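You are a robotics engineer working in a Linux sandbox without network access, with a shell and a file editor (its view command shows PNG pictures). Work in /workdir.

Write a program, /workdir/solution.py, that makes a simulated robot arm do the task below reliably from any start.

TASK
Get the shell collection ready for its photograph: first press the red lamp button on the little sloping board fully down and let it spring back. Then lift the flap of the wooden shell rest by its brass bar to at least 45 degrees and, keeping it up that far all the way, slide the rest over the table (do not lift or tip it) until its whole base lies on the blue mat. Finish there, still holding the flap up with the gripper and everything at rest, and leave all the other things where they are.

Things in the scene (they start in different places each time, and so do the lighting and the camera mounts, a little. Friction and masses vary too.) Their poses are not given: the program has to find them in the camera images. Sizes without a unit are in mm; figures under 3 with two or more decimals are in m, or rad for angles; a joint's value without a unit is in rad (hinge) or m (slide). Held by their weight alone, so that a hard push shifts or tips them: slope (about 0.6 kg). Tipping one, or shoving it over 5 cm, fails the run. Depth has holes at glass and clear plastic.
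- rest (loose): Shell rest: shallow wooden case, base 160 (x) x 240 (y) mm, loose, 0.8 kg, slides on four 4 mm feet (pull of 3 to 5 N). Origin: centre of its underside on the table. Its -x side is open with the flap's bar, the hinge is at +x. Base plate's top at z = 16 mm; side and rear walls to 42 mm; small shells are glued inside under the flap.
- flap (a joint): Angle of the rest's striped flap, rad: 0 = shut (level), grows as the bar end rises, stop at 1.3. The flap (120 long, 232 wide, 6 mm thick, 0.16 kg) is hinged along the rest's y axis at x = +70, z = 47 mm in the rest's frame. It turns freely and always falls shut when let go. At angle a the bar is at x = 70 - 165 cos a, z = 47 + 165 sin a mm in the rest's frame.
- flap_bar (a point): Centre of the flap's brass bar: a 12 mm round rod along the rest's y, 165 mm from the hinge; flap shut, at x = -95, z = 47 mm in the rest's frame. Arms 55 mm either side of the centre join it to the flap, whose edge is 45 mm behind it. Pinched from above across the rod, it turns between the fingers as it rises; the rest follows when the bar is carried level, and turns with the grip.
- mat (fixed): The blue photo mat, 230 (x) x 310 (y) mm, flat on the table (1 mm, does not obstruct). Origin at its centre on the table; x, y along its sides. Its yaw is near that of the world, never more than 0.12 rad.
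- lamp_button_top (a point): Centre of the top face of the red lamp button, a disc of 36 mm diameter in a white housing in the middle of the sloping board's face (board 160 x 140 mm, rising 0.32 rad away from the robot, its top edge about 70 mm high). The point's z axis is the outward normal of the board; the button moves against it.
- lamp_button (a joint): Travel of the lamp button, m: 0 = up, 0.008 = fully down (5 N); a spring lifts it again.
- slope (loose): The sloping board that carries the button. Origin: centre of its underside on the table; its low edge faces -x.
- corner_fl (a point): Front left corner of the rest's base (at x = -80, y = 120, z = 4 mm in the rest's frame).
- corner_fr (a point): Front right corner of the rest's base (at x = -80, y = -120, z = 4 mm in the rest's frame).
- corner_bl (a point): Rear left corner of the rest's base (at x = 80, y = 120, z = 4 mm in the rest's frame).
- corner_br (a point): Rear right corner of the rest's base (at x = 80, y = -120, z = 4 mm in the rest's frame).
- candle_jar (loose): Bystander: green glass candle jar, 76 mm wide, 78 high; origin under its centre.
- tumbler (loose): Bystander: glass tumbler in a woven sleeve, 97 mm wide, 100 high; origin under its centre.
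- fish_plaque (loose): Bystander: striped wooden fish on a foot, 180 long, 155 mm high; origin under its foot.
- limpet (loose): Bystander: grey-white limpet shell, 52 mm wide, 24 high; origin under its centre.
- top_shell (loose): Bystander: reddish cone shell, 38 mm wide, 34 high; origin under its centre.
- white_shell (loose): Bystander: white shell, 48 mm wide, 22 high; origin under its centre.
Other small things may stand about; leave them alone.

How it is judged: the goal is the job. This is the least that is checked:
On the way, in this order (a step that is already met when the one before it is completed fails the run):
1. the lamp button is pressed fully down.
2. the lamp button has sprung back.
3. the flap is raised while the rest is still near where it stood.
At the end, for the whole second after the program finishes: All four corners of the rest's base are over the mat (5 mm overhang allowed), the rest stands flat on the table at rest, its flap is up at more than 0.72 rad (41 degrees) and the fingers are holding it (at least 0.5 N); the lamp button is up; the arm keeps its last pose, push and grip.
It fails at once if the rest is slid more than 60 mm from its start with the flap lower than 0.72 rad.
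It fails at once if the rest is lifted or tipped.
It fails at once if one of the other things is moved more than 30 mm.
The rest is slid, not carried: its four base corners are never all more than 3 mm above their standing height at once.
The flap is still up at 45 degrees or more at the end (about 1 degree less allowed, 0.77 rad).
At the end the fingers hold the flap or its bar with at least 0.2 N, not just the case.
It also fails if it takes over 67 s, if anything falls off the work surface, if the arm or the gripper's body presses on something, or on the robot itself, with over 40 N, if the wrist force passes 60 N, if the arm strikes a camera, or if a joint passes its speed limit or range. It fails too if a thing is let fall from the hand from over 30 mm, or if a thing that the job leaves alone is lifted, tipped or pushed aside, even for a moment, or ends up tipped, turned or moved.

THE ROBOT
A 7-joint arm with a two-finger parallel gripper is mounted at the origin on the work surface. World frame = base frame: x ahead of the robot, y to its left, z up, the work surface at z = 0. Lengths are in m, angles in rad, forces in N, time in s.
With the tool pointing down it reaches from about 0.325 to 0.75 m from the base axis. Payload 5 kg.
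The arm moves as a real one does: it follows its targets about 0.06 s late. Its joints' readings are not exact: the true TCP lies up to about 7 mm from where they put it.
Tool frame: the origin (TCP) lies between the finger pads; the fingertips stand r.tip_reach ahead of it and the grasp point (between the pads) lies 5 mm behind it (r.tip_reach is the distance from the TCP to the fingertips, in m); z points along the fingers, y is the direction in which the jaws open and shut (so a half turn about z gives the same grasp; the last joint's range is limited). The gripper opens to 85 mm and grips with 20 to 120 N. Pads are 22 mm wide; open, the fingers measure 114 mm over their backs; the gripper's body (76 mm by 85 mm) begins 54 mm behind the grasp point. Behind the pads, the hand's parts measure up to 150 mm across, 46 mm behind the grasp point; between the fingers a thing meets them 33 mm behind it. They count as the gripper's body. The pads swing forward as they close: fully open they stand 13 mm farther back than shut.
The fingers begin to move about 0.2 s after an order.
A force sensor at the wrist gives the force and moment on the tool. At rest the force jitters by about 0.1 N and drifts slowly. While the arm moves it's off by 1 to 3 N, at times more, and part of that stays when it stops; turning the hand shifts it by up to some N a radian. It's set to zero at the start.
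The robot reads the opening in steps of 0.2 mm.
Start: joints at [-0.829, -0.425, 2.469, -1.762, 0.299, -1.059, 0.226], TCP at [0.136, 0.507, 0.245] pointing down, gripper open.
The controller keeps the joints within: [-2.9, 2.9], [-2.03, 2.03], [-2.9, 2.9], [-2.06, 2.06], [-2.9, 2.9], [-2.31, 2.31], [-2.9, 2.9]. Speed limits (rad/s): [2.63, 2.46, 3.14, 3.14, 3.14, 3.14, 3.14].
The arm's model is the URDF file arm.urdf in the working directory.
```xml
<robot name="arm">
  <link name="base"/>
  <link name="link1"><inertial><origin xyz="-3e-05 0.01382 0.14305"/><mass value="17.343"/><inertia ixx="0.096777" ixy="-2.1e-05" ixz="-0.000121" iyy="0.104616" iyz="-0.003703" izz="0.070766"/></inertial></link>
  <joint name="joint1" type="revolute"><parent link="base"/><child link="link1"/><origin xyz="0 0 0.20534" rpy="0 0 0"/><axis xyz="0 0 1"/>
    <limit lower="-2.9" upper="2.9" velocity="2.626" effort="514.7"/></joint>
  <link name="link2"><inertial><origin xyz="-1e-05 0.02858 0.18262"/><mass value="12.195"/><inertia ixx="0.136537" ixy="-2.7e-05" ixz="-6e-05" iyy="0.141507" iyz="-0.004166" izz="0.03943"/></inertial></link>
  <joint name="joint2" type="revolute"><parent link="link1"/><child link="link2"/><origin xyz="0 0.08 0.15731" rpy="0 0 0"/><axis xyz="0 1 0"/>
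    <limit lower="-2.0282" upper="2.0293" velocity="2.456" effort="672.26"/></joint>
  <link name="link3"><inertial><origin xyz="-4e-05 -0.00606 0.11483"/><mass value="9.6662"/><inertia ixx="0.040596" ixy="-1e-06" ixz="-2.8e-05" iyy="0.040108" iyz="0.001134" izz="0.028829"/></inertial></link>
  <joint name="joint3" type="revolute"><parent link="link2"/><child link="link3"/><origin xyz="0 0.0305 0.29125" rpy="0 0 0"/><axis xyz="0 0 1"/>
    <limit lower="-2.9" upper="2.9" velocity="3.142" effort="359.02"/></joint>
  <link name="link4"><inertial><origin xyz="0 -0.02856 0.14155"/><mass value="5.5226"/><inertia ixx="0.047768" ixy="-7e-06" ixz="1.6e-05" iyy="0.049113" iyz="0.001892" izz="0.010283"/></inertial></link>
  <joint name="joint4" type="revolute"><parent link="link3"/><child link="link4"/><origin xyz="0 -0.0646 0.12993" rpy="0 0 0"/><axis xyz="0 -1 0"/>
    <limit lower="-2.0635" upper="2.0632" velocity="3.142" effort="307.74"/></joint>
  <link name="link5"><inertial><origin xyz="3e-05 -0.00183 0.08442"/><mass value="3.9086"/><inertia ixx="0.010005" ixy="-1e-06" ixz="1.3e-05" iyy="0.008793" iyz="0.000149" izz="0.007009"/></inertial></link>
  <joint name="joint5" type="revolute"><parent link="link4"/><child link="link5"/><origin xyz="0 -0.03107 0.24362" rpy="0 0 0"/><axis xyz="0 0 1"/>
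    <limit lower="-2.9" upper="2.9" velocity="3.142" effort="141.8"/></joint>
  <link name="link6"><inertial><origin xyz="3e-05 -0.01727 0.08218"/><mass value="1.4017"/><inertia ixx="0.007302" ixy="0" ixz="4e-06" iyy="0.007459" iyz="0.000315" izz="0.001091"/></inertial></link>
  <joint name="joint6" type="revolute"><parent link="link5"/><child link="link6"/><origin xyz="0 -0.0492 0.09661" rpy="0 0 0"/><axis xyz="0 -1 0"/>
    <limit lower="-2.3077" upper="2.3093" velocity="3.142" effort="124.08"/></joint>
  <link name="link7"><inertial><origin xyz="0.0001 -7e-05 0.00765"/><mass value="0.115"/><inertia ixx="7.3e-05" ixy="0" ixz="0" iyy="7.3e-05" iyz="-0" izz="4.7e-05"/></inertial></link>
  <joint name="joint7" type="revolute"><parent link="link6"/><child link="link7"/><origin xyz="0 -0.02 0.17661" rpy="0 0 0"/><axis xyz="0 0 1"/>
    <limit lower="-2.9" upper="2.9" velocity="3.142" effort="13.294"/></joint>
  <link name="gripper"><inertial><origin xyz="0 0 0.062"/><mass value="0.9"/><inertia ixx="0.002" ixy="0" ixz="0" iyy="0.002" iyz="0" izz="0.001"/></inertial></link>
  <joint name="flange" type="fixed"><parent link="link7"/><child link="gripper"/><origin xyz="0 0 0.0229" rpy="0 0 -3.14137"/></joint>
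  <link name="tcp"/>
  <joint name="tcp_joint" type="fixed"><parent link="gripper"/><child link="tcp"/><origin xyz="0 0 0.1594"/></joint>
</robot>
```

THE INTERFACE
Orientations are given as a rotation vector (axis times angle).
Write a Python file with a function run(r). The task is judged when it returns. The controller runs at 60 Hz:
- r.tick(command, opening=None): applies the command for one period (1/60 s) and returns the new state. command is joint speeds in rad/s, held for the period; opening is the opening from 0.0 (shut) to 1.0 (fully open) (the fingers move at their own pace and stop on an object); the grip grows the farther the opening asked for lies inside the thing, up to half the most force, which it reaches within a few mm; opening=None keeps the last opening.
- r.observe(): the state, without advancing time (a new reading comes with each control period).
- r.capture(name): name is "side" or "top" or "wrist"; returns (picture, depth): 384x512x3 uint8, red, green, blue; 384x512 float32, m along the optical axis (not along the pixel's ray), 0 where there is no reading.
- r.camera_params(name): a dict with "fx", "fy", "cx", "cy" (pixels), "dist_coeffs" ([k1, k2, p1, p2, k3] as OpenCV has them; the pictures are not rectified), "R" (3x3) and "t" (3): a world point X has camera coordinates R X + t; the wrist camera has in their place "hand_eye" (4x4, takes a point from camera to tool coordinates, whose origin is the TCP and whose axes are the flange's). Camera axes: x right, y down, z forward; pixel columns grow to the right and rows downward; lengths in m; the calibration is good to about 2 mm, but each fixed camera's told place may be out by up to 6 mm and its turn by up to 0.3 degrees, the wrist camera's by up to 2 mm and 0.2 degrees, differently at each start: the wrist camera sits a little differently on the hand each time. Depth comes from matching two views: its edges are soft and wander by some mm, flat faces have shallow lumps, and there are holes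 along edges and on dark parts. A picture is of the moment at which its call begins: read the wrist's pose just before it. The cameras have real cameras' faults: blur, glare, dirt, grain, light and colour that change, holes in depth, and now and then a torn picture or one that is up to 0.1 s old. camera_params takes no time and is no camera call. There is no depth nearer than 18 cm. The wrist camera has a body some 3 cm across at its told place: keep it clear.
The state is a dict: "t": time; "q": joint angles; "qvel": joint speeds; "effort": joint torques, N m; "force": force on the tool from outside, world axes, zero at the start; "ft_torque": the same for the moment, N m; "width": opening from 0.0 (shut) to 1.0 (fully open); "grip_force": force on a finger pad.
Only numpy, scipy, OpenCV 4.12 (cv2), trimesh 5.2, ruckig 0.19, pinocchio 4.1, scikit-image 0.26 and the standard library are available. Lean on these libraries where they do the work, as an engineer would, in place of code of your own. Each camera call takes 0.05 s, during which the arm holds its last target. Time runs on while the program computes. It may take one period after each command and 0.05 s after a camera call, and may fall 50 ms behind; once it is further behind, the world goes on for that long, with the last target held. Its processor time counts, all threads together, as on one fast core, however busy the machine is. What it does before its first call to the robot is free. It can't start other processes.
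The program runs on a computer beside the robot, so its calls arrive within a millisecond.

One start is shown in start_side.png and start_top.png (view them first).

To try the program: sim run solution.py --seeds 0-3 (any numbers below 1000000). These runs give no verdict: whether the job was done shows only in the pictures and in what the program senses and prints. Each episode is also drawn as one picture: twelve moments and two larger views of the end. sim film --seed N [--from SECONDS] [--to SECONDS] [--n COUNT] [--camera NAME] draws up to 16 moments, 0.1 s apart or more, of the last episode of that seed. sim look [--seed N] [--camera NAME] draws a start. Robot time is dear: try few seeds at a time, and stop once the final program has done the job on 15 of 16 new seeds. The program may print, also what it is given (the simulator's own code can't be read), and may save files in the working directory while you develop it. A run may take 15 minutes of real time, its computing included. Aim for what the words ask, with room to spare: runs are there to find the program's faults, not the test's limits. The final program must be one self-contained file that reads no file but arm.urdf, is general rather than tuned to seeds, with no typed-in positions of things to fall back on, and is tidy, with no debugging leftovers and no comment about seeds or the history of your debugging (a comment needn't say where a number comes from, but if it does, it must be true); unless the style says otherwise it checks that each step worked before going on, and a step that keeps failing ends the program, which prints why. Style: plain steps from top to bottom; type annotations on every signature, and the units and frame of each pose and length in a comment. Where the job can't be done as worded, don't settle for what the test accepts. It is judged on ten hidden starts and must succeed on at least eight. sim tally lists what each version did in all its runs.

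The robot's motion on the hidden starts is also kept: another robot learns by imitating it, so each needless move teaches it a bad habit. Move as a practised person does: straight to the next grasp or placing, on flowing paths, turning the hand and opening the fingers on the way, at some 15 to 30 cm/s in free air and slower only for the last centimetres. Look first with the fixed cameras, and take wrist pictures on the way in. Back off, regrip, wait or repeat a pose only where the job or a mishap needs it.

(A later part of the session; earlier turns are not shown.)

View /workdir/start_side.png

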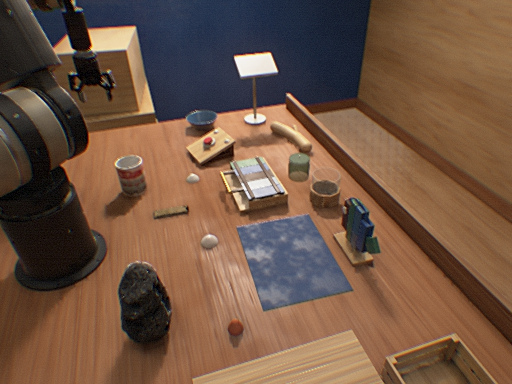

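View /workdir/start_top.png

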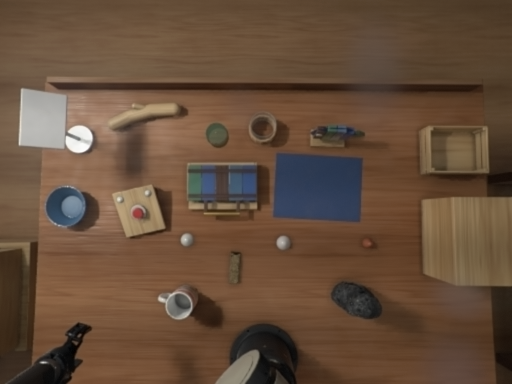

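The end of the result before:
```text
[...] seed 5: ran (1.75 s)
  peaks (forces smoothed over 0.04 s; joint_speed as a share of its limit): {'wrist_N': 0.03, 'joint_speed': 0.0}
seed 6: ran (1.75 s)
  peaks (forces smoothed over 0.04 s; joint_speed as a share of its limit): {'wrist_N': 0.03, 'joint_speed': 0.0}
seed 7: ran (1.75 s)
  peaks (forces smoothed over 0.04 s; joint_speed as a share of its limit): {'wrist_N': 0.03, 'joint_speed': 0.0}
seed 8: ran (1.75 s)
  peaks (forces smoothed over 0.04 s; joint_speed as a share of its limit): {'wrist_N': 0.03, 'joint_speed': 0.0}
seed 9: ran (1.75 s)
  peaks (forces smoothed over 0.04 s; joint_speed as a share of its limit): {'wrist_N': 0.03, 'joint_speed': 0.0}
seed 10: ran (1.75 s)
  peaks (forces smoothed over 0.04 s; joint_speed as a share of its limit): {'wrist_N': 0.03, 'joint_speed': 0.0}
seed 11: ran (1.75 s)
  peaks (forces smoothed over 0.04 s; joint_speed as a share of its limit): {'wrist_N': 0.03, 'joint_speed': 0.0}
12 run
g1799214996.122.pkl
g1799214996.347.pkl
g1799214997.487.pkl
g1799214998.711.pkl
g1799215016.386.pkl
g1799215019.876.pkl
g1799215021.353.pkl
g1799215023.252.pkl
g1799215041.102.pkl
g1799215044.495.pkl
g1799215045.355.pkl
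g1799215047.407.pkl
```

```bash
cd /workdir; cat > viz.py <<'E'
import numpy as np, pickle, glob, cv2
fs=sorted(glob.glob('data/g*.pkl'))
def cloud(dep,p):
    K=np.array([[p['fx'],0,p['cx']],[0,p['fy'],p['cy']],[0,0,1]])
    u,v=np.meshgrid(np.arange(512.),np.arange(384.))
    n=cv2.undistortPoints(np.stack([u,v],-1).reshape(-1,1,2),K,np.array(p['dist_coeffs'])).reshape(384,512,2)
    X=np.dstack([n*dep[...,None],dep])
    return (X-p['t'])@p['R']
a=[];b=[]
for f in fs:
    d=pickle.load(open(f,'rb'))
    im,dep=d['top'][0]
    X=cloud(dep,d['top_p'])
    h=cv2.applyColorMap(np.clip((X[...,2]+.02)/.1*255,0,255).astype('u1'),cv2.COLORMAP_TURBO);h[dep==0]=0
    a.append(cv2.resize(im[100:280,90:410,::-1],None,fx=1.6,fy=1.6,interpolation=cv2.INTER_CUBIC));b.append(cv2.resize(h[100:280,90:410],None,fx=1.6,fy=1.6))
for n,l in(('a',a),('b',b)):
    cv2.imwrite(f'pics/{n}.png',np.vstack([np.hstack(l[i:i+3]) for i in range(0,12,3)]))
E
python viz.py
```

View /workdir/pics/a.png

View /workdir/pics/b.png

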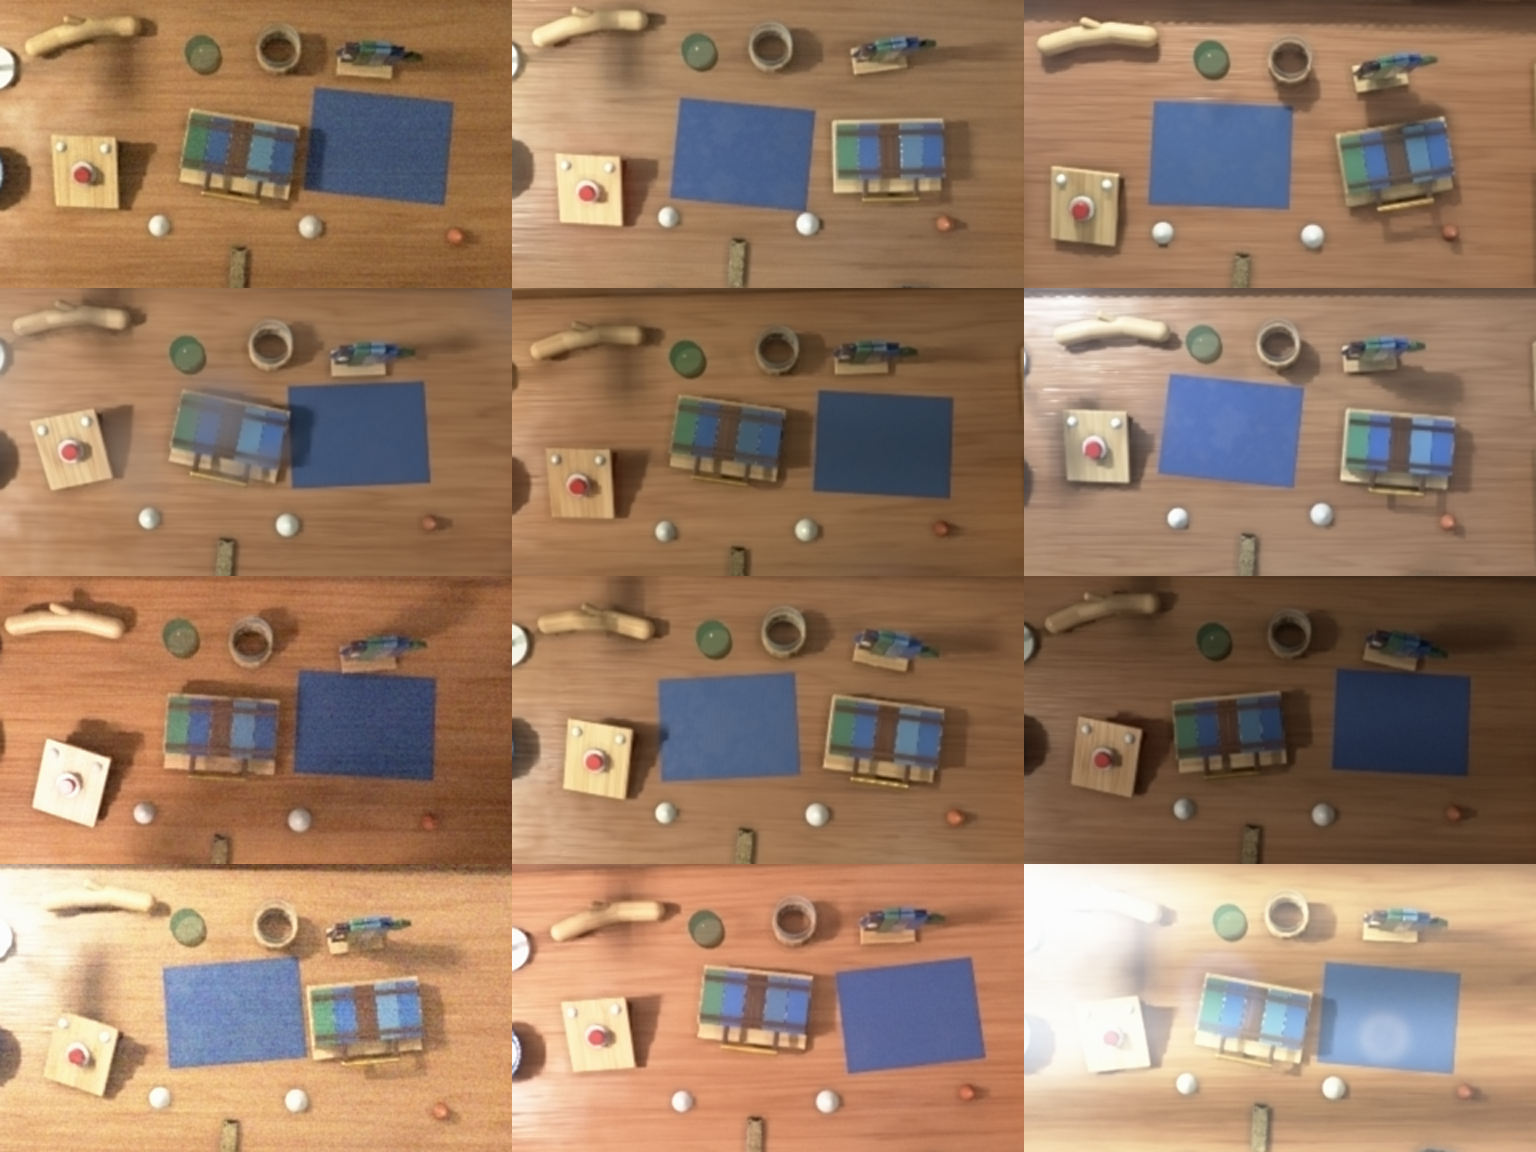

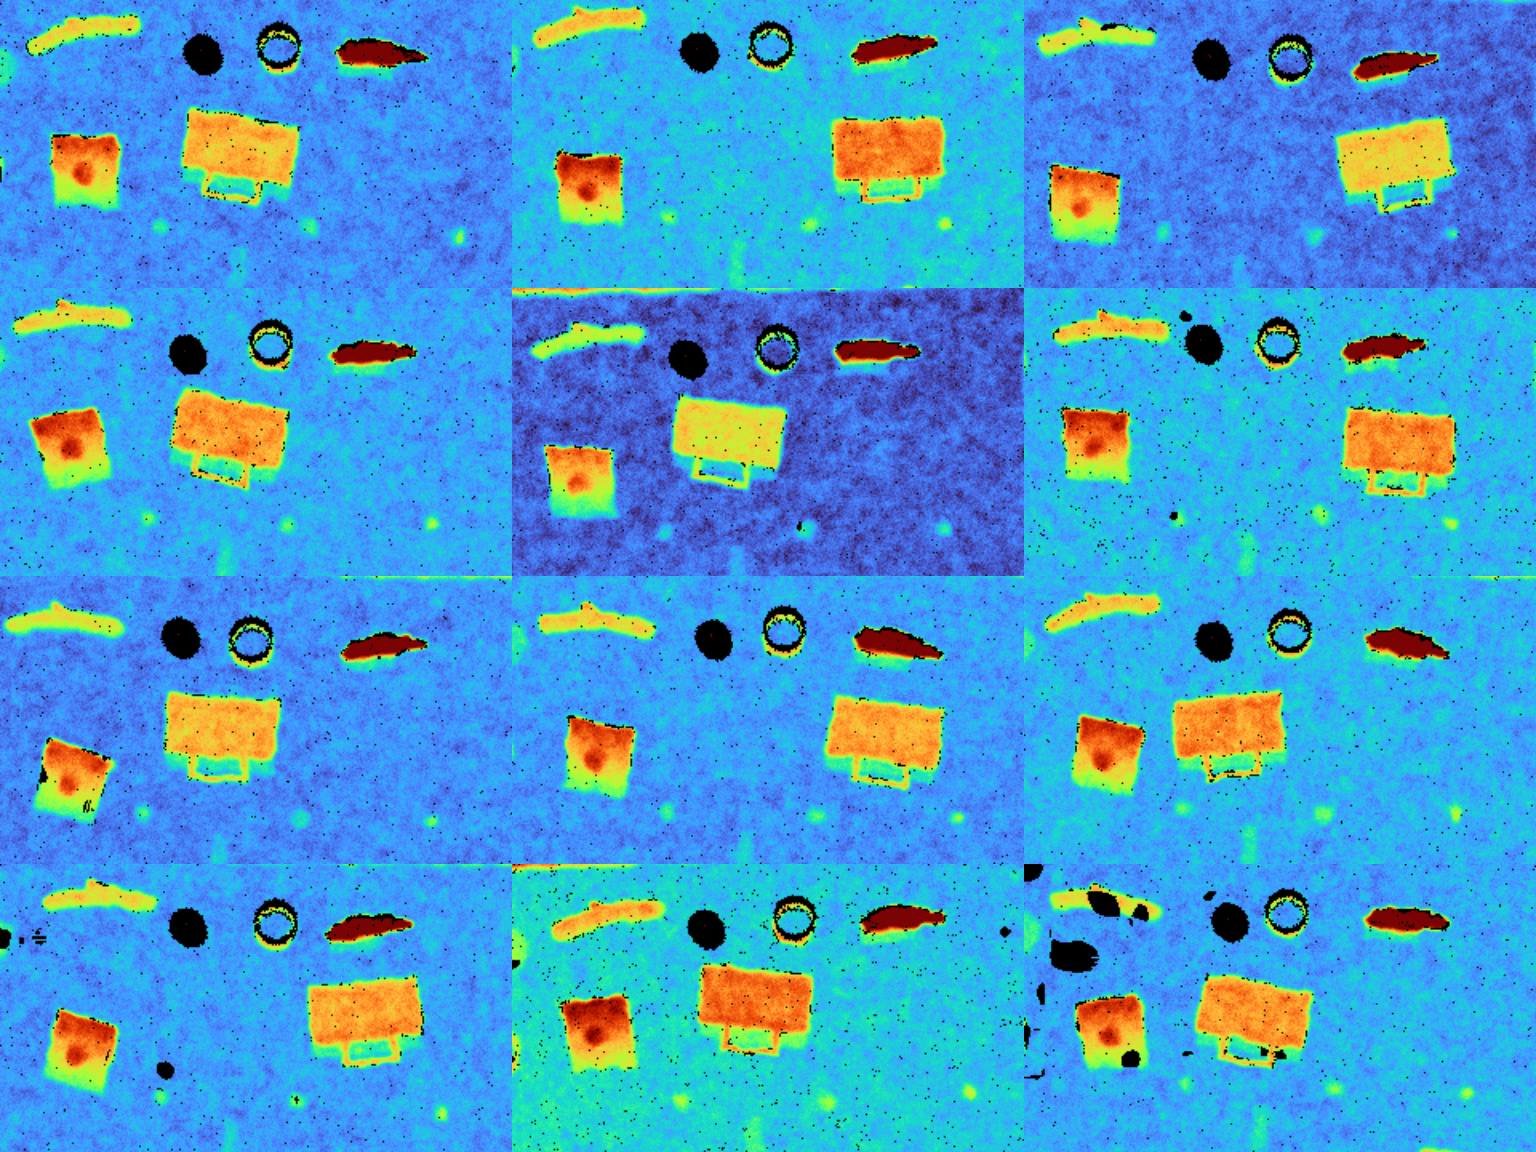

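```bash
cd /workdir; cat > v2.py <<'E'
import numpy as np, pickle, glob, cv2, pinocchio as pin
np.set_printoptions(precision=3,suppress=True)
m=pin.buildModelFromUrdf('arm.urdf');dt=m.createData();fid=m.getFrameId('tcp')
fs=sorted(glob.glob('data/g*.pkl'))
out=[]
for f in fs[:6]:
    d=pickle.load(open(f,'rb'));pin.framesForwardKinematics(m,dt,d['s']['q']);T=dt.oMf[fid].homogeneous
    p=d['wrist_p'];im,dep=d['wrist'][0]
    u,v=np.meshgrid(np.arange(512.),np.arange(384.))
    X=np.dstack([(u-p['cx'])/p['fx']*dep,(v-p['cy'])/p['fy']*dep,dep]);C=T@p['hand_eye'];X=X@C[:3,:3].T+C[:3,3]
    h=cv2.applyColorMap(np.clip((X[...,2]+.02)/.11*255,0,255).astype('u1'),cv2.COLORMAP_TURBO);h[dep==0]=0
    out.append(np.hstack([im[...,::-1],h]))
    print(np.median(X[20:150,100:300,2]),np.std(X[20:150,100:300,2][dep[20:150,100:300]>0]))
print(T,[dt.oMi[i].translation for i in range(8)])
cv2.imwrite('pics/a.png',np.vstack([np.hstack(out[i:i+2]) for i in(0,2,4)]))
E
python v2.py
```

View /workdir/pics/a.png

```text
0.004229975177203027 0.0010909173453502632
0.005774205374058927 0.0012152452061498825
0.003935522649182344 0.00115944980496442
0.005079751474447225 0.0012785241228473545
0.003510709772461401 0.0011554279190320366
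0.005022752776264933 0.0011256338468322062
[[ 0.259  0.966  0.     0.136]
 [ 0.966 -0.259 -0.001  0.507]
 [-0.001  0.    -1.     0.245]
 [ 0.     0.     0.     1.   ]] [array([0., 0., 0.]), array([0.   , 0.   , 0.205]), array([0.059, 0.054, 0.363]), array([0.   , 0.163, 0.628]), array([0.026, 0.21 , 0.763]), array([0.064, 0.425, 0.651]), array([0.116, 0.508, 0.604]), array([0.136, 0.507, 0.427])]
```

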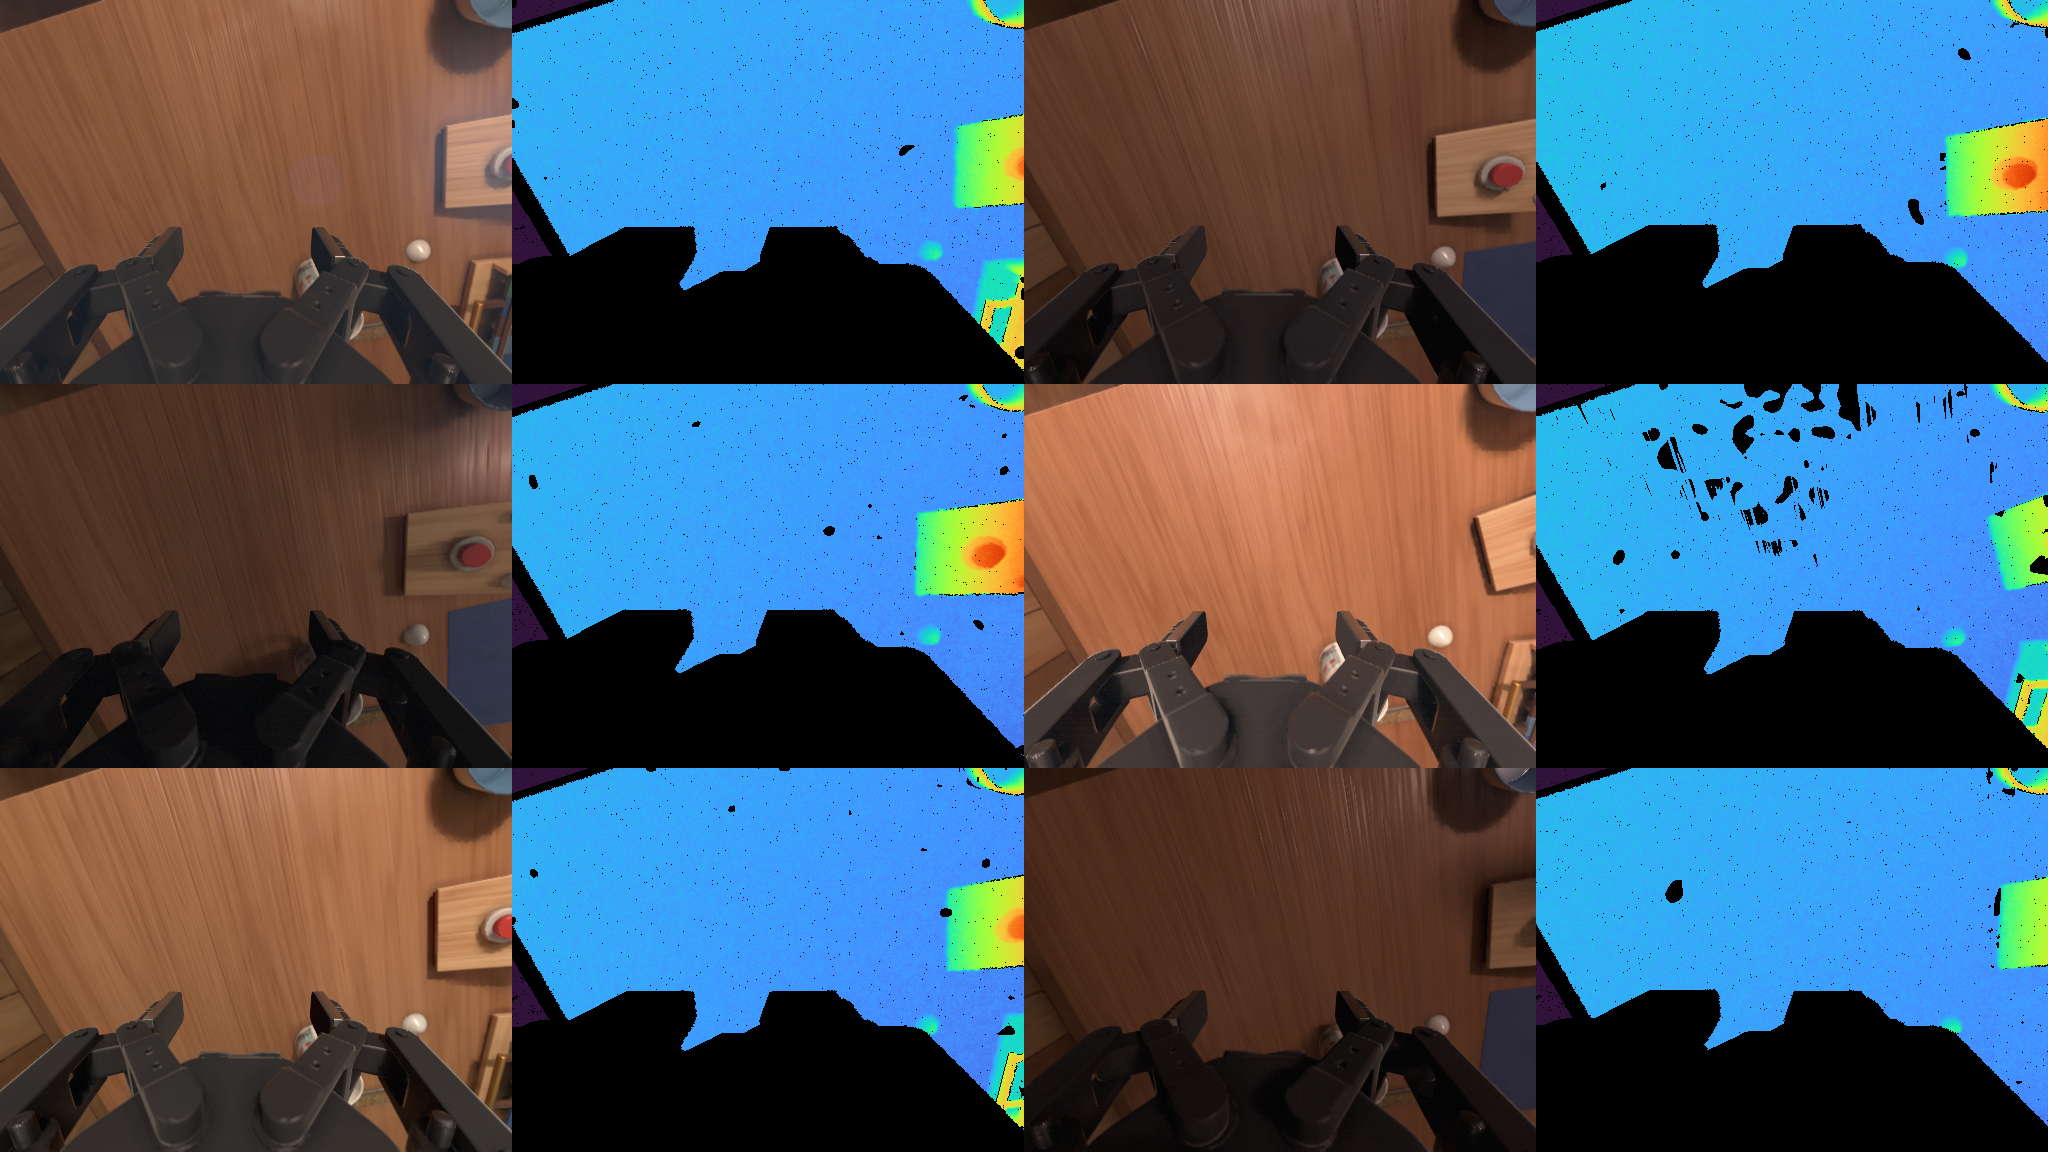

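```bash
cd /workdir; cat > solution.py <<'E'
"""Press the lamp button, then raise the shell rest's flap and slide the rest onto the mat.

Units are m, rad, N and s throughout. "World" is the arm's base frame as the joint readings
give it. A planar pose is (x, y, yaw): the origin and heading of a thing's own frame in the world.
"""
from dataclasses import dataclass
from typing import Any, Callable

import cv2
import numpy as np
import pinocchio as pin
import ruckig
from scipy.optimize import least_squares
from scipy.spatial.transform import Rotation
from scipy.special import expit

Array = np.ndarray
Shape = Callable[[Array, Array, float], Array]  # (x, y in the thing's frame, edge blur) -> value

cv2.setNumThreads(1)

DT = 1 / 60  # control period, s
UP = np.array([0.0, 0.0, 1.0])  # world

# The things, each in its own frame (m, rad).
REST_HALF = np.array([0.080, 0.120])  # half sides of the rest's base
MAT_HALF = np.array([0.115, 0.155])  # half sides of the mat
HINGE_X, HINGE_Z = 0.070, 0.047  # the flap's hinge in the rest's frame
BAR_ARM = 0.165  # hinge to bar
BAR_DIAMETER = 0.012
BOARD_TILT = 0.32
BOARD_MID_Z = 0.045  # height of the middle of the board's face
BUTTON_RISE = 0.020  # button's top above the face, along its normal
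BUTTON_TRAVEL = 0.008

# Part of the table that is searched (world, m), and the cell of its map (m).
SEARCH_X, SEARCH_Y, CELL = (0.25, 0.90), (-0.60, 0.65), 0.005


class StepFailed(Exception):
    """A step did not work; the message says why."""


# ---------------------------------------------------------------- geometry

def turn_z(yaw: float) -> Array:
    """Rotation matrix for `yaw` (rad) about z."""
    return Rotation.from_rotvec([0.0, 0.0, yaw]).as_matrix()


def turn_y(pitch: float) -> Array:
    """Rotation matrix for `pitch` (rad) about y."""
    return Rotation.from_rotvec([0.0, pitch, 0.0]).as_matrix()


def to_local(pose: Array, points: Array) -> tuple[Array, Array]:
    """x and y (m), in the frame of a planar pose, of world points (m)."""
    dx, dy = points[..., 0] - pose[0], points[..., 1] - pose[1]
    cos, sin = np.cos(pose[2]), np.sin(pose[2])
    return cos * dx + sin * dy, cos * dy - sin * dx


def to_world(pose: Array, point: Array) -> Array:
    """World position (m) of a point (m) given in the frame of a planar pose."""
    return turn_z(pose[2]) @ point + [pose[0], pose[1], 0.0]


# ---------------------------------------------------------------- shapes seen from above

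def patch(x: Array, y: Array, x_min: float, x_max: float, half_y: float, blur: float) -> Array:
    """1 inside a rectangle (m) and 0 outside, with edges softened over `blur` (m)."""
    return expit(np.minimum(np.minimum(x - x_min, x_max - x), half_y - np.abs(y)) / blur)


def rest_shape(x: Array, y: Array, blur: float) -> Array:
    """Height (m) of the shut rest over a place (m) in its frame."""
    base = 0.016 * patch(x, y, -0.080, 0.080, 0.120, blur)
    flap = 0.050 * patch(x, y, -0.050, 0.080, 0.118, blur)
    bar = 0.051 * patch(x, y, -0.101, -0.089, 0.062, blur)
    arms = 0.050 * patch(x, np.abs(y) - 0.055, -0.095, -0.040, 0.005, blur)
    return np.maximum.reduce([base, flap, bar, arms])


def slope_shape(x: Array, y: Array, blur: float) -> Array:
    """Height (m) of the sloping board, with its button, over a place (m) in its frame."""
    half_x = 0.080 * np.cos(BOARD_TILT)
    button = expit((0.022 - np.hypot(x + BUTTON_RISE * np.sin(BOARD_TILT), y)) / blur)
    face = BOARD_MID_Z + x * np.tan(BOARD_TILT) + BUTTON_RISE * button
    return face * patch(x, y, -half_x, half_x, 0.070, blur)


def mat_shape(x: Array, y: Array, blur: float) -> Array:
    """1 on the mat and 0 beside it, for a place (m) in its frame."""
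    return patch(x, y, -MAT_HALF[0], MAT_HALF[0], MAT_HALF[1], blur)


# ---------------------------------------------------------------- perception

@dataclass
class View:
    """One camera picture, as a list of its pixels that have depth."""
    points: Array  # world positions, m
    heights: Array  # above the table as this picture sees it, m
    colours: Array  # red, green, blue
    table: Array  # the table's plane in the world: z = table @ (x, y, 1), m

    def table_z(self, point: Array) -> float:
        """World z (m) of the table under a world point (m)."""
        return float(self.table @ [point[0], point[1], 1.0])


def pixel_rays(params: dict[str, Any], step: int) -> Array:
    """Camera-frame ray (at unit depth) of every `step`-th pixel."""
    matrix = np.array([[params["fx"], 0, params["cx"]], [0, params["fy"], params["cy"]], [0, 0, 1]])
    pixels = np.dstack(np.meshgrid(np.arange(0.0, 512, step), np.arange(0.0, 384, step)))
    rays = cv2.undistortPoints(pixels.reshape(-1, 1, 2), matrix, np.asarray(params["dist_coeffs"]))
    return np.column_stack([rays[:, 0], np.ones(len(rays))])


def make_view(picture: Array, depth: Array, rays: Array, step: int, camera: Array) -> View:
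    """Turn a capture into world points; `camera` is the camera's 4x4 pose in the world (m)."""
    depths = depth[::step, ::step].ravel()
    points = (rays * depths[:, None]) @ camera[:3, :3].T + camera[:3, 3]
    keep = ((depths > 0) & (points[:, 0] > SEARCH_X[0]) & (points[:, 0] < SEARCH_X[1])
            & (points[:, 1] > SEARCH_Y[0]) & (points[:, 1] < SEARCH_Y[1]))
    points, colours = points[keep], picture[::step, ::step].reshape(-1, 3)[keep]
    low = points[np.abs(points[:, 2]) < 0.025][::5]
    if len(low) < 200:
        raise StepFailed("the table is not in the picture")
    basis = np.column_stack([low[:, :2], np.ones(len(low))])
    table = np.array([0.0, 0.0, np.median(low[:, 2])])
    for band in (0.010, 0.006, 0.004):
        near = np.abs(low[:, 2] - basis @ table) < band
        table = np.linalg.lstsq(basis[near], low[near, 2], rcond=None)[0]
    return View(points, points[:, 2] - points[:, :2] @ table[:2] - table[2], colours.astype(float), table)


def search(shape: Shape, points: Array, values: Array, half: float, max_yaw: float) -> Array:
    """Rough planar pose of a shape, at most `half` (m) in radius, by template matching."""
    size = (round(np.ptp(SEARCH_X) / CELL) + 1, round(np.ptp(SEARCH_Y) / CELL) + 1)
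    cells = np.round((points[:, :2] - [SEARCH_X[0], SEARCH_Y[0]]) / CELL).astype(int)
    index = np.ravel_multi_index(tuple(cells.T), size)
    count = np.bincount(index, minlength=np.prod(size)).reshape(size)
    total = np.bincount(index, values, minlength=np.prod(size)).reshape(size)
    chart = (cv2.blur(total, (3, 3)) / np.maximum(cv2.blur(1.0 * count, (3, 3)), 1e-3)).astype(np.float32)
    reach = round(half / CELL)
    chart = cv2.copyMakeBorder(chart, reach, reach, reach, reach, cv2.BORDER_CONSTANT, value=0)
    grid = np.moveaxis(np.mgrid[-reach:reach + 1, -reach:reach + 1], 0, -1) * CELL
    best_score, best = -np.inf, np.zeros(3)
    for yaw in np.arange(-max_yaw, max_yaw + 0.01, 0.15):
        template = shape(*to_local(np.array([0.0, 0.0, yaw]), grid), CELL / 2).astype(np.float32)
        mask = cv2.dilate((template > 0.2 * template.max()).astype(np.float32), np.ones((9, 9)))
        misfit, _, (col, row), _ = cv2.minMaxLoc(cv2.matchTemplate(chart, template, cv2.TM_SQDIFF, mask=mask))
        if -misfit > best_score:
            best_score, best = -misfit, np.array([SEARCH_X[0] + row * CELL, SEARCH_Y[0] + col * CELL, yaw])
    return best


def fit(name: str, shape: Shape, points: Array, values: Array, guess: Array,
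        blurs: tuple[float, ...]) -> Array:
    """Planar pose at which a shape best explains the values at world points (m), from a guess."""
    pose = guess
    for blur in blurs:
        x, y = to_local(pose, points)
        close = np.flatnonzero((np.abs(x) < 0.16) & (np.abs(y) < 0.19))
        wide = shape(x[close], y[close], 0.006)
        scale = wide.max(initial=0.0)
        close = close[wide > 0.015 * scale]
        if len(close) < 300:
            raise StepFailed(f"too little of the {name} is in view")
        close = close[::len(close) // 4000 + 1]
        near, seen = points[close], values[close]
        result = least_squares(lambda p: (shape(*to_local(p, near), blur) - seen) / scale, pose,
                               loss="soft_l1", f_scale=0.15, x_scale=[1, 1, 10], xtol=1e-4, max_nfev=10)
        pose = result.x
    agreeing = np.mean(np.abs(result.fun) < 0.25)
    fit.info = (name, round(agreeing, 3), len(close))
    if agreeing < 0.7:
        raise StepFailed(f"the {name} was not found (only {agreeing:.0%} of the points fit)")
    return pose


def blueness(view: View) -> Array:
    """For each pixel, 0 (the table's colour, or anything raised) to 1 (the mat's blue)."""
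    red, _, blue = view.colours.T
    tint = (blue - red) / (blue + red + 20.0)
    flat = np.abs(view.heights) < 0.012
    table_tint, mat_tint = np.percentile(tint[flat], [50, 96])
    level = (tint - table_tint) / (mat_tint - table_tint)
    return np.clip(4.0 * (level - 0.55) + 0.5, 0.0, 1.0) * flat


def find_things(view: View) -> tuple[Array, Array, Array]:
    """Planar poses of the slope, the rest and the mat in a picture from the top camera."""
    heights = np.clip(view.heights, 0.0, 0.12)
    poses = []
    for name, shape, values, half, max_yaw in (("sloping board", slope_shape, heights, 0.13, 0.60),
                                               ("rest", rest_shape, heights, 0.17, 0.45),
                                               ("mat", mat_shape, blueness(view), 0.20, 0.0)):
        guess = search(shape, view.points, values, half, max_yaw)
        poses.append(fit(name, shape, view.points, values, guess, (0.004, 0.002)))
        print(fit.info, end='')
    return poses[0], poses[1], poses[2]
E
cat > t1.py <<'E'
import numpy as np, pickle, glob, cv2, time
import solution as S
np.set_printoptions(precision=3,suppress=True,linewidth=200)
def topview(d,k=0):
    p=d['top_p'];C=np.eye(4);C[:3,:3]=p['R'].T;C[:3,3]=-p['R'].T@p['t']
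    return S.make_view(*d['top'][k],S.pixel_rays(p,1),1,C)
def proj(p,X):
    K=np.array([[p['fx'],0,p['cx']],[0,p['fy'],p['cy']],[0,0,1]])
    return cv2.projectPoints(np.array(X),cv2.Rodrigues(p['R'])[0],p['t'],K,p['dist_coeffs'])[0][:,0]
a=[];P=[]
for f in sorted(glob.glob('data/g*.pkl')):
    d=pickle.load(open(f,'rb'))
    for k in (1,0):
        t=time.process_time();v=topview(d,k);s,r,m=S.find_things(v);print(s,r,m,round(time.process_time()-t,2))
    P.append((s,r,m))
    im=cv2.resize(d['top'][0][0][...,::-1],None,fx=2,fy=2,interpolation=cv2.INTER_CUBIC)
    for pose,pts in((s,[(-.076,-.07,.02),(-.076,.07,.02),(.076,.07,.07),(.076,-.07,.07)]),(r,[(-.05,-.118,.05),(-.05,.118,.05),(.08,.118,.05),(.08,-.118,.05)]),(r,[(-.095,-.06,.05),(-.095,.06,.05)]),(m,[(-.115,-.155,0),(-.115,.155,0),(.115,.155,0),(.115,-.155,0)])):
        X=[S.to_world(pose,np.array(q)) for q in pts];X=[x+[0,0,v.table_z(x)] for x in X]
        cv2.polylines(im,[np.round((proj(d['top_p'],X)*2+.5)*16).astype('i4')],True,(0,255,0),1,cv2.LINE_AA,4)
    a.append(im[220:520,200:780])
pickle.dump(P,open('poses.pkl','wb'))
cv2.imwrite('pics/a.png',np.vstack([np.hstack(a[i:i+3]) for i in range(0,12,3)]))
E
python t1.py
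```

View /workdir/pics/a.png

```text
('sloping board', np.float64(0.925), 2727)('rest', np.float64(0.963), 2428)('mat', np.float64(0.958), 3989)[ 0.529  0.436 -0.035] [ 0.568  0.101 -0.167] [ 0.589 -0.207 -0.109] 0.82
('sloping board', np.float64(0.929), 2713)('rest', np.float64(0.944), 2416)('mat', np.float64(0.959), 3997)[ 0.529  0.436 -0.051] [ 0.568  0.1   -0.185] [ 0.589 -0.206 -0.108] 0.81
('sloping board', np.float64(0.93), 2642)('rest', np.float64(0.962), 2363)('mat', np.float64(0.942), 3835)[ 0.472  0.429 -0.042] [ 0.554 -0.233  0.063] [ 0.555  0.091 -0.083] 0.78
('sloping board', np.float64(0.936), 2629)('rest', np.float64(0.951), 2361)('mat', np.float64(0.938), 3829)[ 0.47   0.428 -0.009] [ 0.554 -0.232  0.057] [ 0.555  0.091 -0.083] 0.72
('sloping board', np.float64(0.939), 2870)('rest', np.float64(0.937), 2392)('mat', np.float64(0.961), 3990)[ 0.458  0.445 -0.114] [ 0.566 -0.224  0.202] [ 0.578  0.157 -0.023] 0.74
('sloping board', np.float64(0.944), 2855)('rest', np.float64(0.947), 2393)('mat', np.float64(0.96), 3987)[ 0.46   0.445 -0.101] [ 0.565 -0.225  0.211] [ 0.578  0.158 -0.022] 0.7
('sloping board', np.float64(0.938), 2707)('rest', np.float64(0.946), 2382)('mat', np.float64(0.942), 3856)[0.556 0.44  0.191] [ 0.588  0.098 -0.208] [ 0.599 -0.191  0.052] 0.74
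('sloping board', np.float64(0.929), 2713)('rest', np.float64(0.939), 2374)('mat', np.float64(0.949), 3847)[0.557 0.439 0.221] [ 0.589  0.098 -0.201] [ 0.599 -0.191  0.055] 0.68
('sloping board', np.float64(0.935), 2672)('rest', np.float64(0.965), 2334)('mat', np.float64(0.939), 3772)[ 0.513  0.445 -0.065] [ 0.601  0.119 -0.17 ] [ 0.581 -0.233 -0.081] 0.67
('sloping board', np.float64(0.936), 2675)('rest', np.float64(0.953), 2341)('mat', np.float64(0.939), 3774)[ 0.513  0.445 -0.032] [ 0.601  0.117 -0.174] [ 0.581 -0.233 -0.079] 0.77
('sloping board', np.float64(0.954), 2645)('rest', np.float64(0.955), 2315)('mat', np.float64(0.947), 3788)[ 0.562  0.433 -0.051] [ 0.551 -0.232 -0.083] [ 0.598  0.14  -0.113] 0.76
('sloping board', np.float64(0.954), 2651)('rest', np.float64(0.959), 2327)('mat', np.float64(0.946), 3790)[ 0.563  0.434 -0.053] [ 0.551 -0.233 -0.09 ] [ 0.598  0.14  -0.114] 0.74
('sloping board', np.float64(0.949), 2819)('rest', np.float64(0.946), 2469)('mat', np.float64(0.951), 2669)[ 0.47   0.423 -0.32 ] [ 0.581  0.102 -0.049] [ 0.61  -0.216 -0.035] 0.68
('sloping board', np.float64(0.966), 2789)('rest', np.float64(0.938), 2464)('mat', np.float64(0.947), 3999)[ 0.47   0.422 -0.327] [ 0.581  0.101 -0.045] [ 0.609 -0.216 -0.038] 0.65
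('sloping board', np.float64(0.948), 2691)('rest', np.float64(0.941), 2437)('mat', np.float64(0.953), 3910)[ 0.508  0.423 -0.129] [ 0.57  -0.197 -0.122] [0.588 0.146 0.079] 0.78
('sloping board', np.float64(0.951), 2719)('rest', np.float64(0.948), 2446)('mat', np.float64(0.955), 3910)[ 0.508  0.425 -0.161] [ 0.57  -0.198 -0.118] [0.588 0.146 0.078] 0.73
('sloping board', np.float64(0.948), 2700)('rest', np.float64(0.95), 2347)('mat', np.float64(0.944), 3781)[ 0.51   0.423 -0.21 ] [0.57  0.151 0.115] [ 0.602 -0.236 -0.035] 0.66
('sloping board', np.float64(0.959), 2694)('rest', np.float64(0.953), 2339)('mat', np.float64(0.946), 3784)[ 0.511  0.423 -0.198] [0.57  0.152 0.116] [ 0.602 -0.236 -0.033] 0.64
('sloping board', np.float64(0.951), 2691)('rest', np.float64(0.949), 2395)('mat', np.float64(0.949), 3901)[ 0.511  0.437 -0.295] [ 0.597 -0.187  0.127] [0.607 0.102 0.097] 0.65
('sloping board', np.float64(0.955), 2683)('rest', np.float64(0.957), 2410)('mat', np.float64(0.949), 3854)[ 0.511  0.437 -0.275] [ 0.596 -0.187  0.128] [0.607 0.103 0.097] 0.65
('sloping board', np.float64(0.943), 2614)('rest', np.float64(0.957), 2352)('mat', np.float64(0.928), 3915)[0.553 0.438 0.069] [ 0.603  0.094 -0.132] [ 0.577 -0.249  0.082] 0.66
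('sloping board', np.float64(0.944), 2628)('rest', np.float64(0.954), 2366)('mat', np.float64(0.93), 3918)[0.554 0.438 0.098] [ 0.604  0.093 -0.14 ] [ 0.577 -0.25   0.083] 0.65
('sloping board', np.float64(0.95), 2574)('rest', np.float64(0.951), 2266)('mat', np.float64(0.948), 3807)[0.517 0.427 0.1  ] [ 0.551  0.112 -0.184] [ 0.554 -0.193 -0.089] 0.66
('sloping board', np.float64(0.943), 2463)('rest', np.float64(0.939), 2300)('mat', np.float64(0.948), 3806)[0.517 0.426 0.088] [ 0.551  0.112 -0.181] [ 0.554 -0.193 -0.088] 0.63
```

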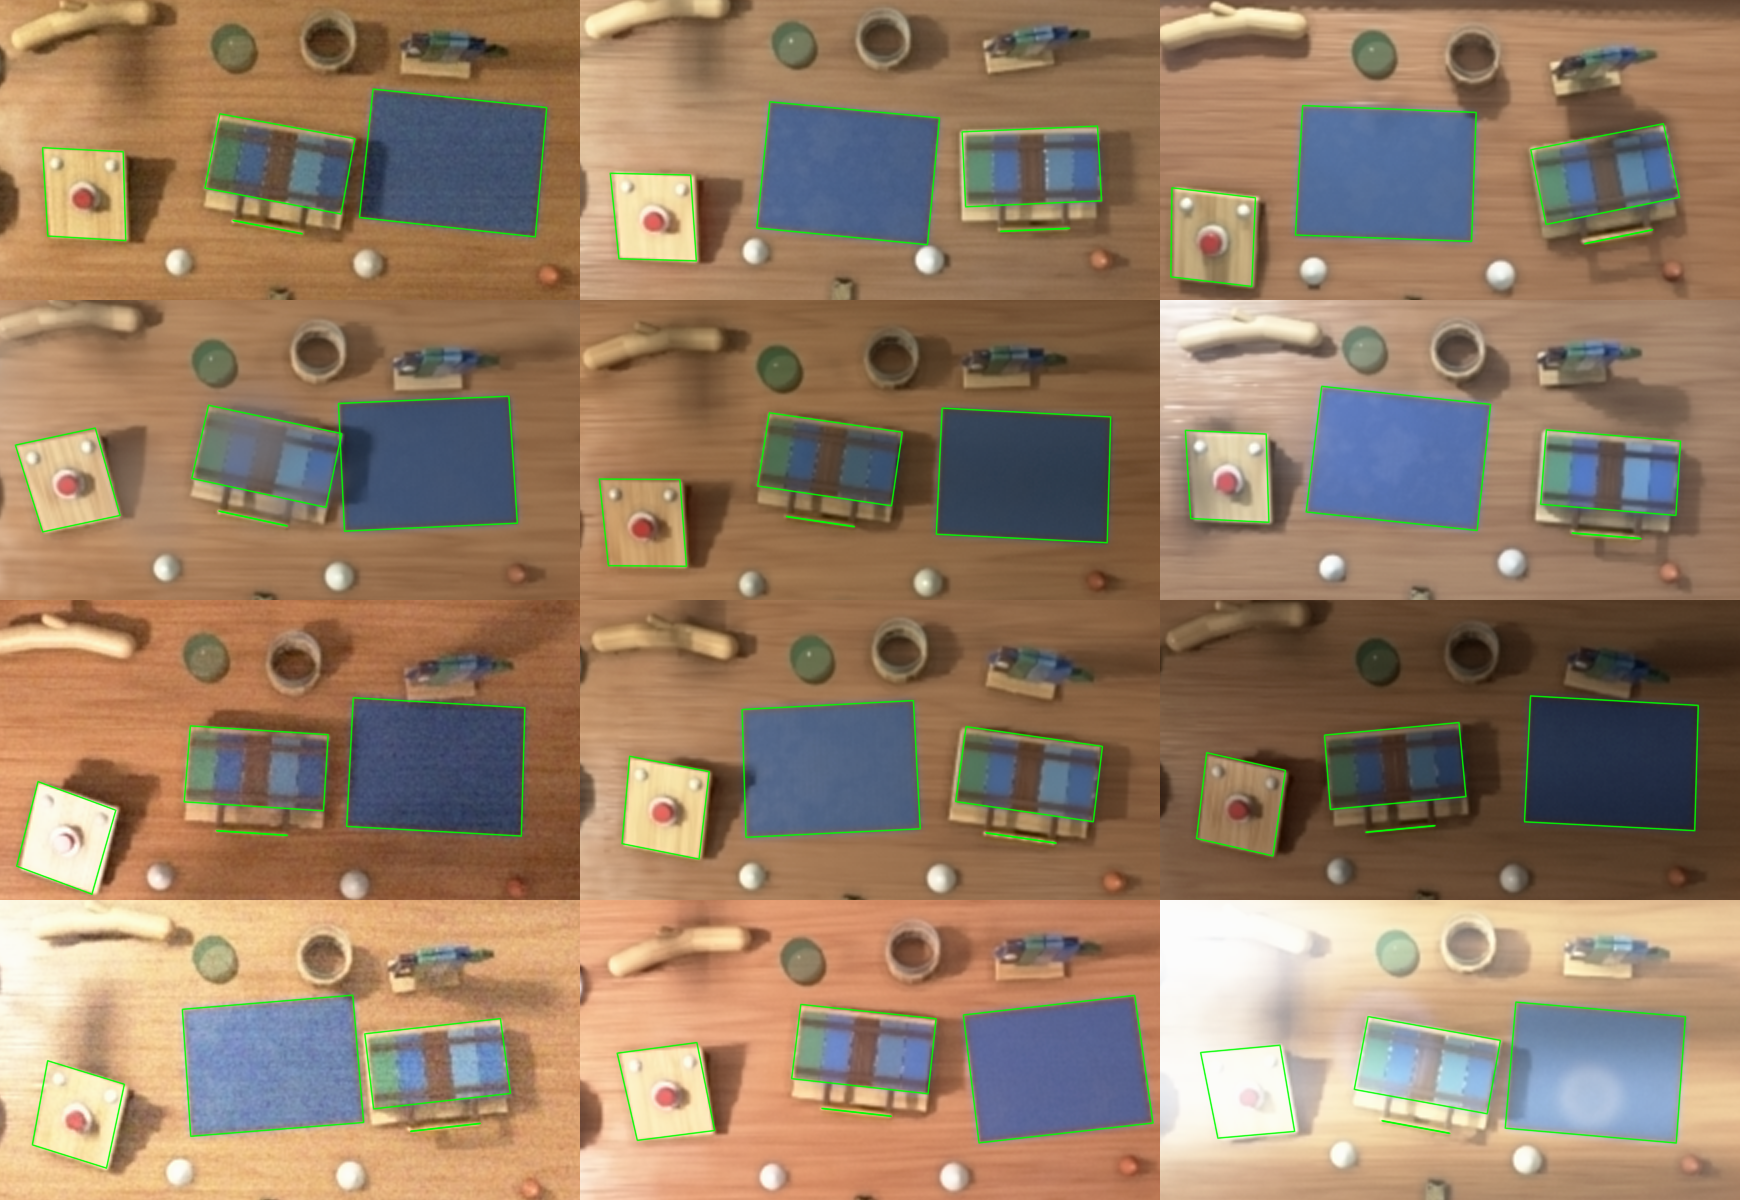

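```bash
cd /workdir; cat > t2.py <<'E'
import numpy as np, pickle, glob, cv2, time
import solution as S
from scipy import ndimage as ni
np.set_printoptions(precision=3,suppress=True,linewidth=200)
P=pickle.load(open('poses.pkl','rb'))
def topview(d,k=0):
    p=d['top_p'];C=np.eye(4);C[:3,:3]=p['R'].T;C[:3,3]=-p['R'].T@p['t']
    return S.make_view(*d['top'][k],S.pixel_rays(p,1),1,C)
for f,(s,r,m) in zip(sorted(glob.glob('data/g*.pkl')),P):
    d=pickle.load(open(f,'rb'));v=topview(d)
    x,y=S.to_local(r,v.points)
    ob=v.points[(v.heights>.010)&~((x>-.115)&(x<.095)&(abs(y)<.135))]
    sel=ob[(ob[:,0]>.38)&(ob[:,0]<.48)&(ob[:,1]>-.12)&(ob[:,1]<0)]
    tum=ob[(ob[:,0]>.68)&(ob[:,0]<.85)&(ob[:,1]>-.08)&(ob[:,1]<.05)]
    res=[]
    for k in (1,2.5):
        best=(9,)
        for u in np.linspace(0,1,30):
            p=r+(m-r)*[u,u,min(1,k*u)];x,y=S.to_local(p,ob)
            dd=np.hypot(np.maximum(abs(x)-.08,0),np.maximum(abs(y)-.12,0));i=np.argsort(dd)[3]
            if dd[i]<best[0] and u>.05:best=(round(dd[i],3),round(u,2),ob[i])
        res.append(best)
    print('limpet',sel.mean(0),len(sel),'tumb',np.percentile(tum[:,0],2).round(3),res)
E
python t2.py
```

```text
limpet [ 0.412 -0.052  0.014] 93 tumb 0.744 [(np.float64(0.0), np.float64(0.66), array([ 0.566, -0.147,  0.009])), (np.float64(0.0), np.float64(0.66), array([ 0.632, -0.218,  0.01 ]))]
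limpet [ 0.402 -0.062  0.021] 81 tumb 0.741 [(np.float64(0.0), np.float64(0.17), array([ 0.621, -0.075,  0.017])), (np.float64(0.0), np.float64(0.17), array([ 0.617, -0.071,  0.016]))]
limpet [ 0.403 -0.051  0.01 ] 102 tumb 0.729 [(np.float64(0.0), np.float64(0.24), array([ 0.616, -0.026,  0.009])), (np.float64(0.0), np.float64(0.24), array([ 0.619, -0.012,  0.005]))]
limpet [ 0.398 -0.035  0.018] 70 tumb 0.737 [(np.float64(0.0), np.float64(0.24), array([ 0.575, -0.085,  0.013])), (np.float64(0.0), np.float64(0.24), array([ 0.578, -0.056,  0.014]))]
limpet [ 0.397 -0.051  0.009] 89 tumb 0.742 [(np.float64(0.0), np.float64(0.48), array([ 0.622, -0.165,  0.003])), (np.float64(0.0), np.float64(0.48), array([ 0.656, -0.123,  0.001]))]
limpet [ 0.408 -0.06   0.022] 101 tumb 0.731 [(np.float64(0.0), np.float64(0.69), array([0.664, 0.124, 0.015])), (np.float64(0.0), np.float64(0.69), array([0.612, 0.006, 0.015]))]
limpet [ 0.401 -0.073  0.011] 69 tumb 0.726 [(np.float64(0.025), np.float64(0.38), array([ 0.607, -0.164,  0.01 ])), (np.float64(0.025), np.float64(0.38), array([ 0.607, -0.164,  0.01 ]))]
limpet [ 0.397 -0.055  0.016] 91 tumb 0.742 [(np.float64(0.0), np.float64(0.72), array([0.555, 0.011, 0.012])), (np.float64(0.0), np.float64(0.72), array([0.654, 0.16 , 0.012]))]
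limpet [ 0.4   -0.063  0.02 ] 97 tumb 0.74 [(np.float64(0.0), np.float64(0.14), array([ 0.665, -0.006,  0.014])), (np.float64(0.0), np.float64(0.17), array([ 0.611, -0.018,  0.016]))]
limpet [ 0.413 -0.042  0.018] 74 tumb 0.745 [(np.float64(0.0), np.float64(1.0), array([0.641, 0.227, 0.012])), (np.float64(0.0), np.float64(1.0), array([0.641, 0.227, 0.012]))]
limpet [ 0.394 -0.057  0.024] 76 tumb 0.737 [(np.float64(0.0), np.float64(0.24), array([ 0.637, -0.086,  0.021])), (np.float64(0.0), np.float64(0.24), array([ 0.637, -0.094,  0.018]))]
limpet [ 0.398 -0.068  0.019] 84 tumb 0.733 [(np.float64(0.0), np.float64(0.55), array([ 0.466, -0.163,  0.014])), (np.float64(0.0), np.float64(0.55), array([ 0.466, -0.167,  0.015]))]
```

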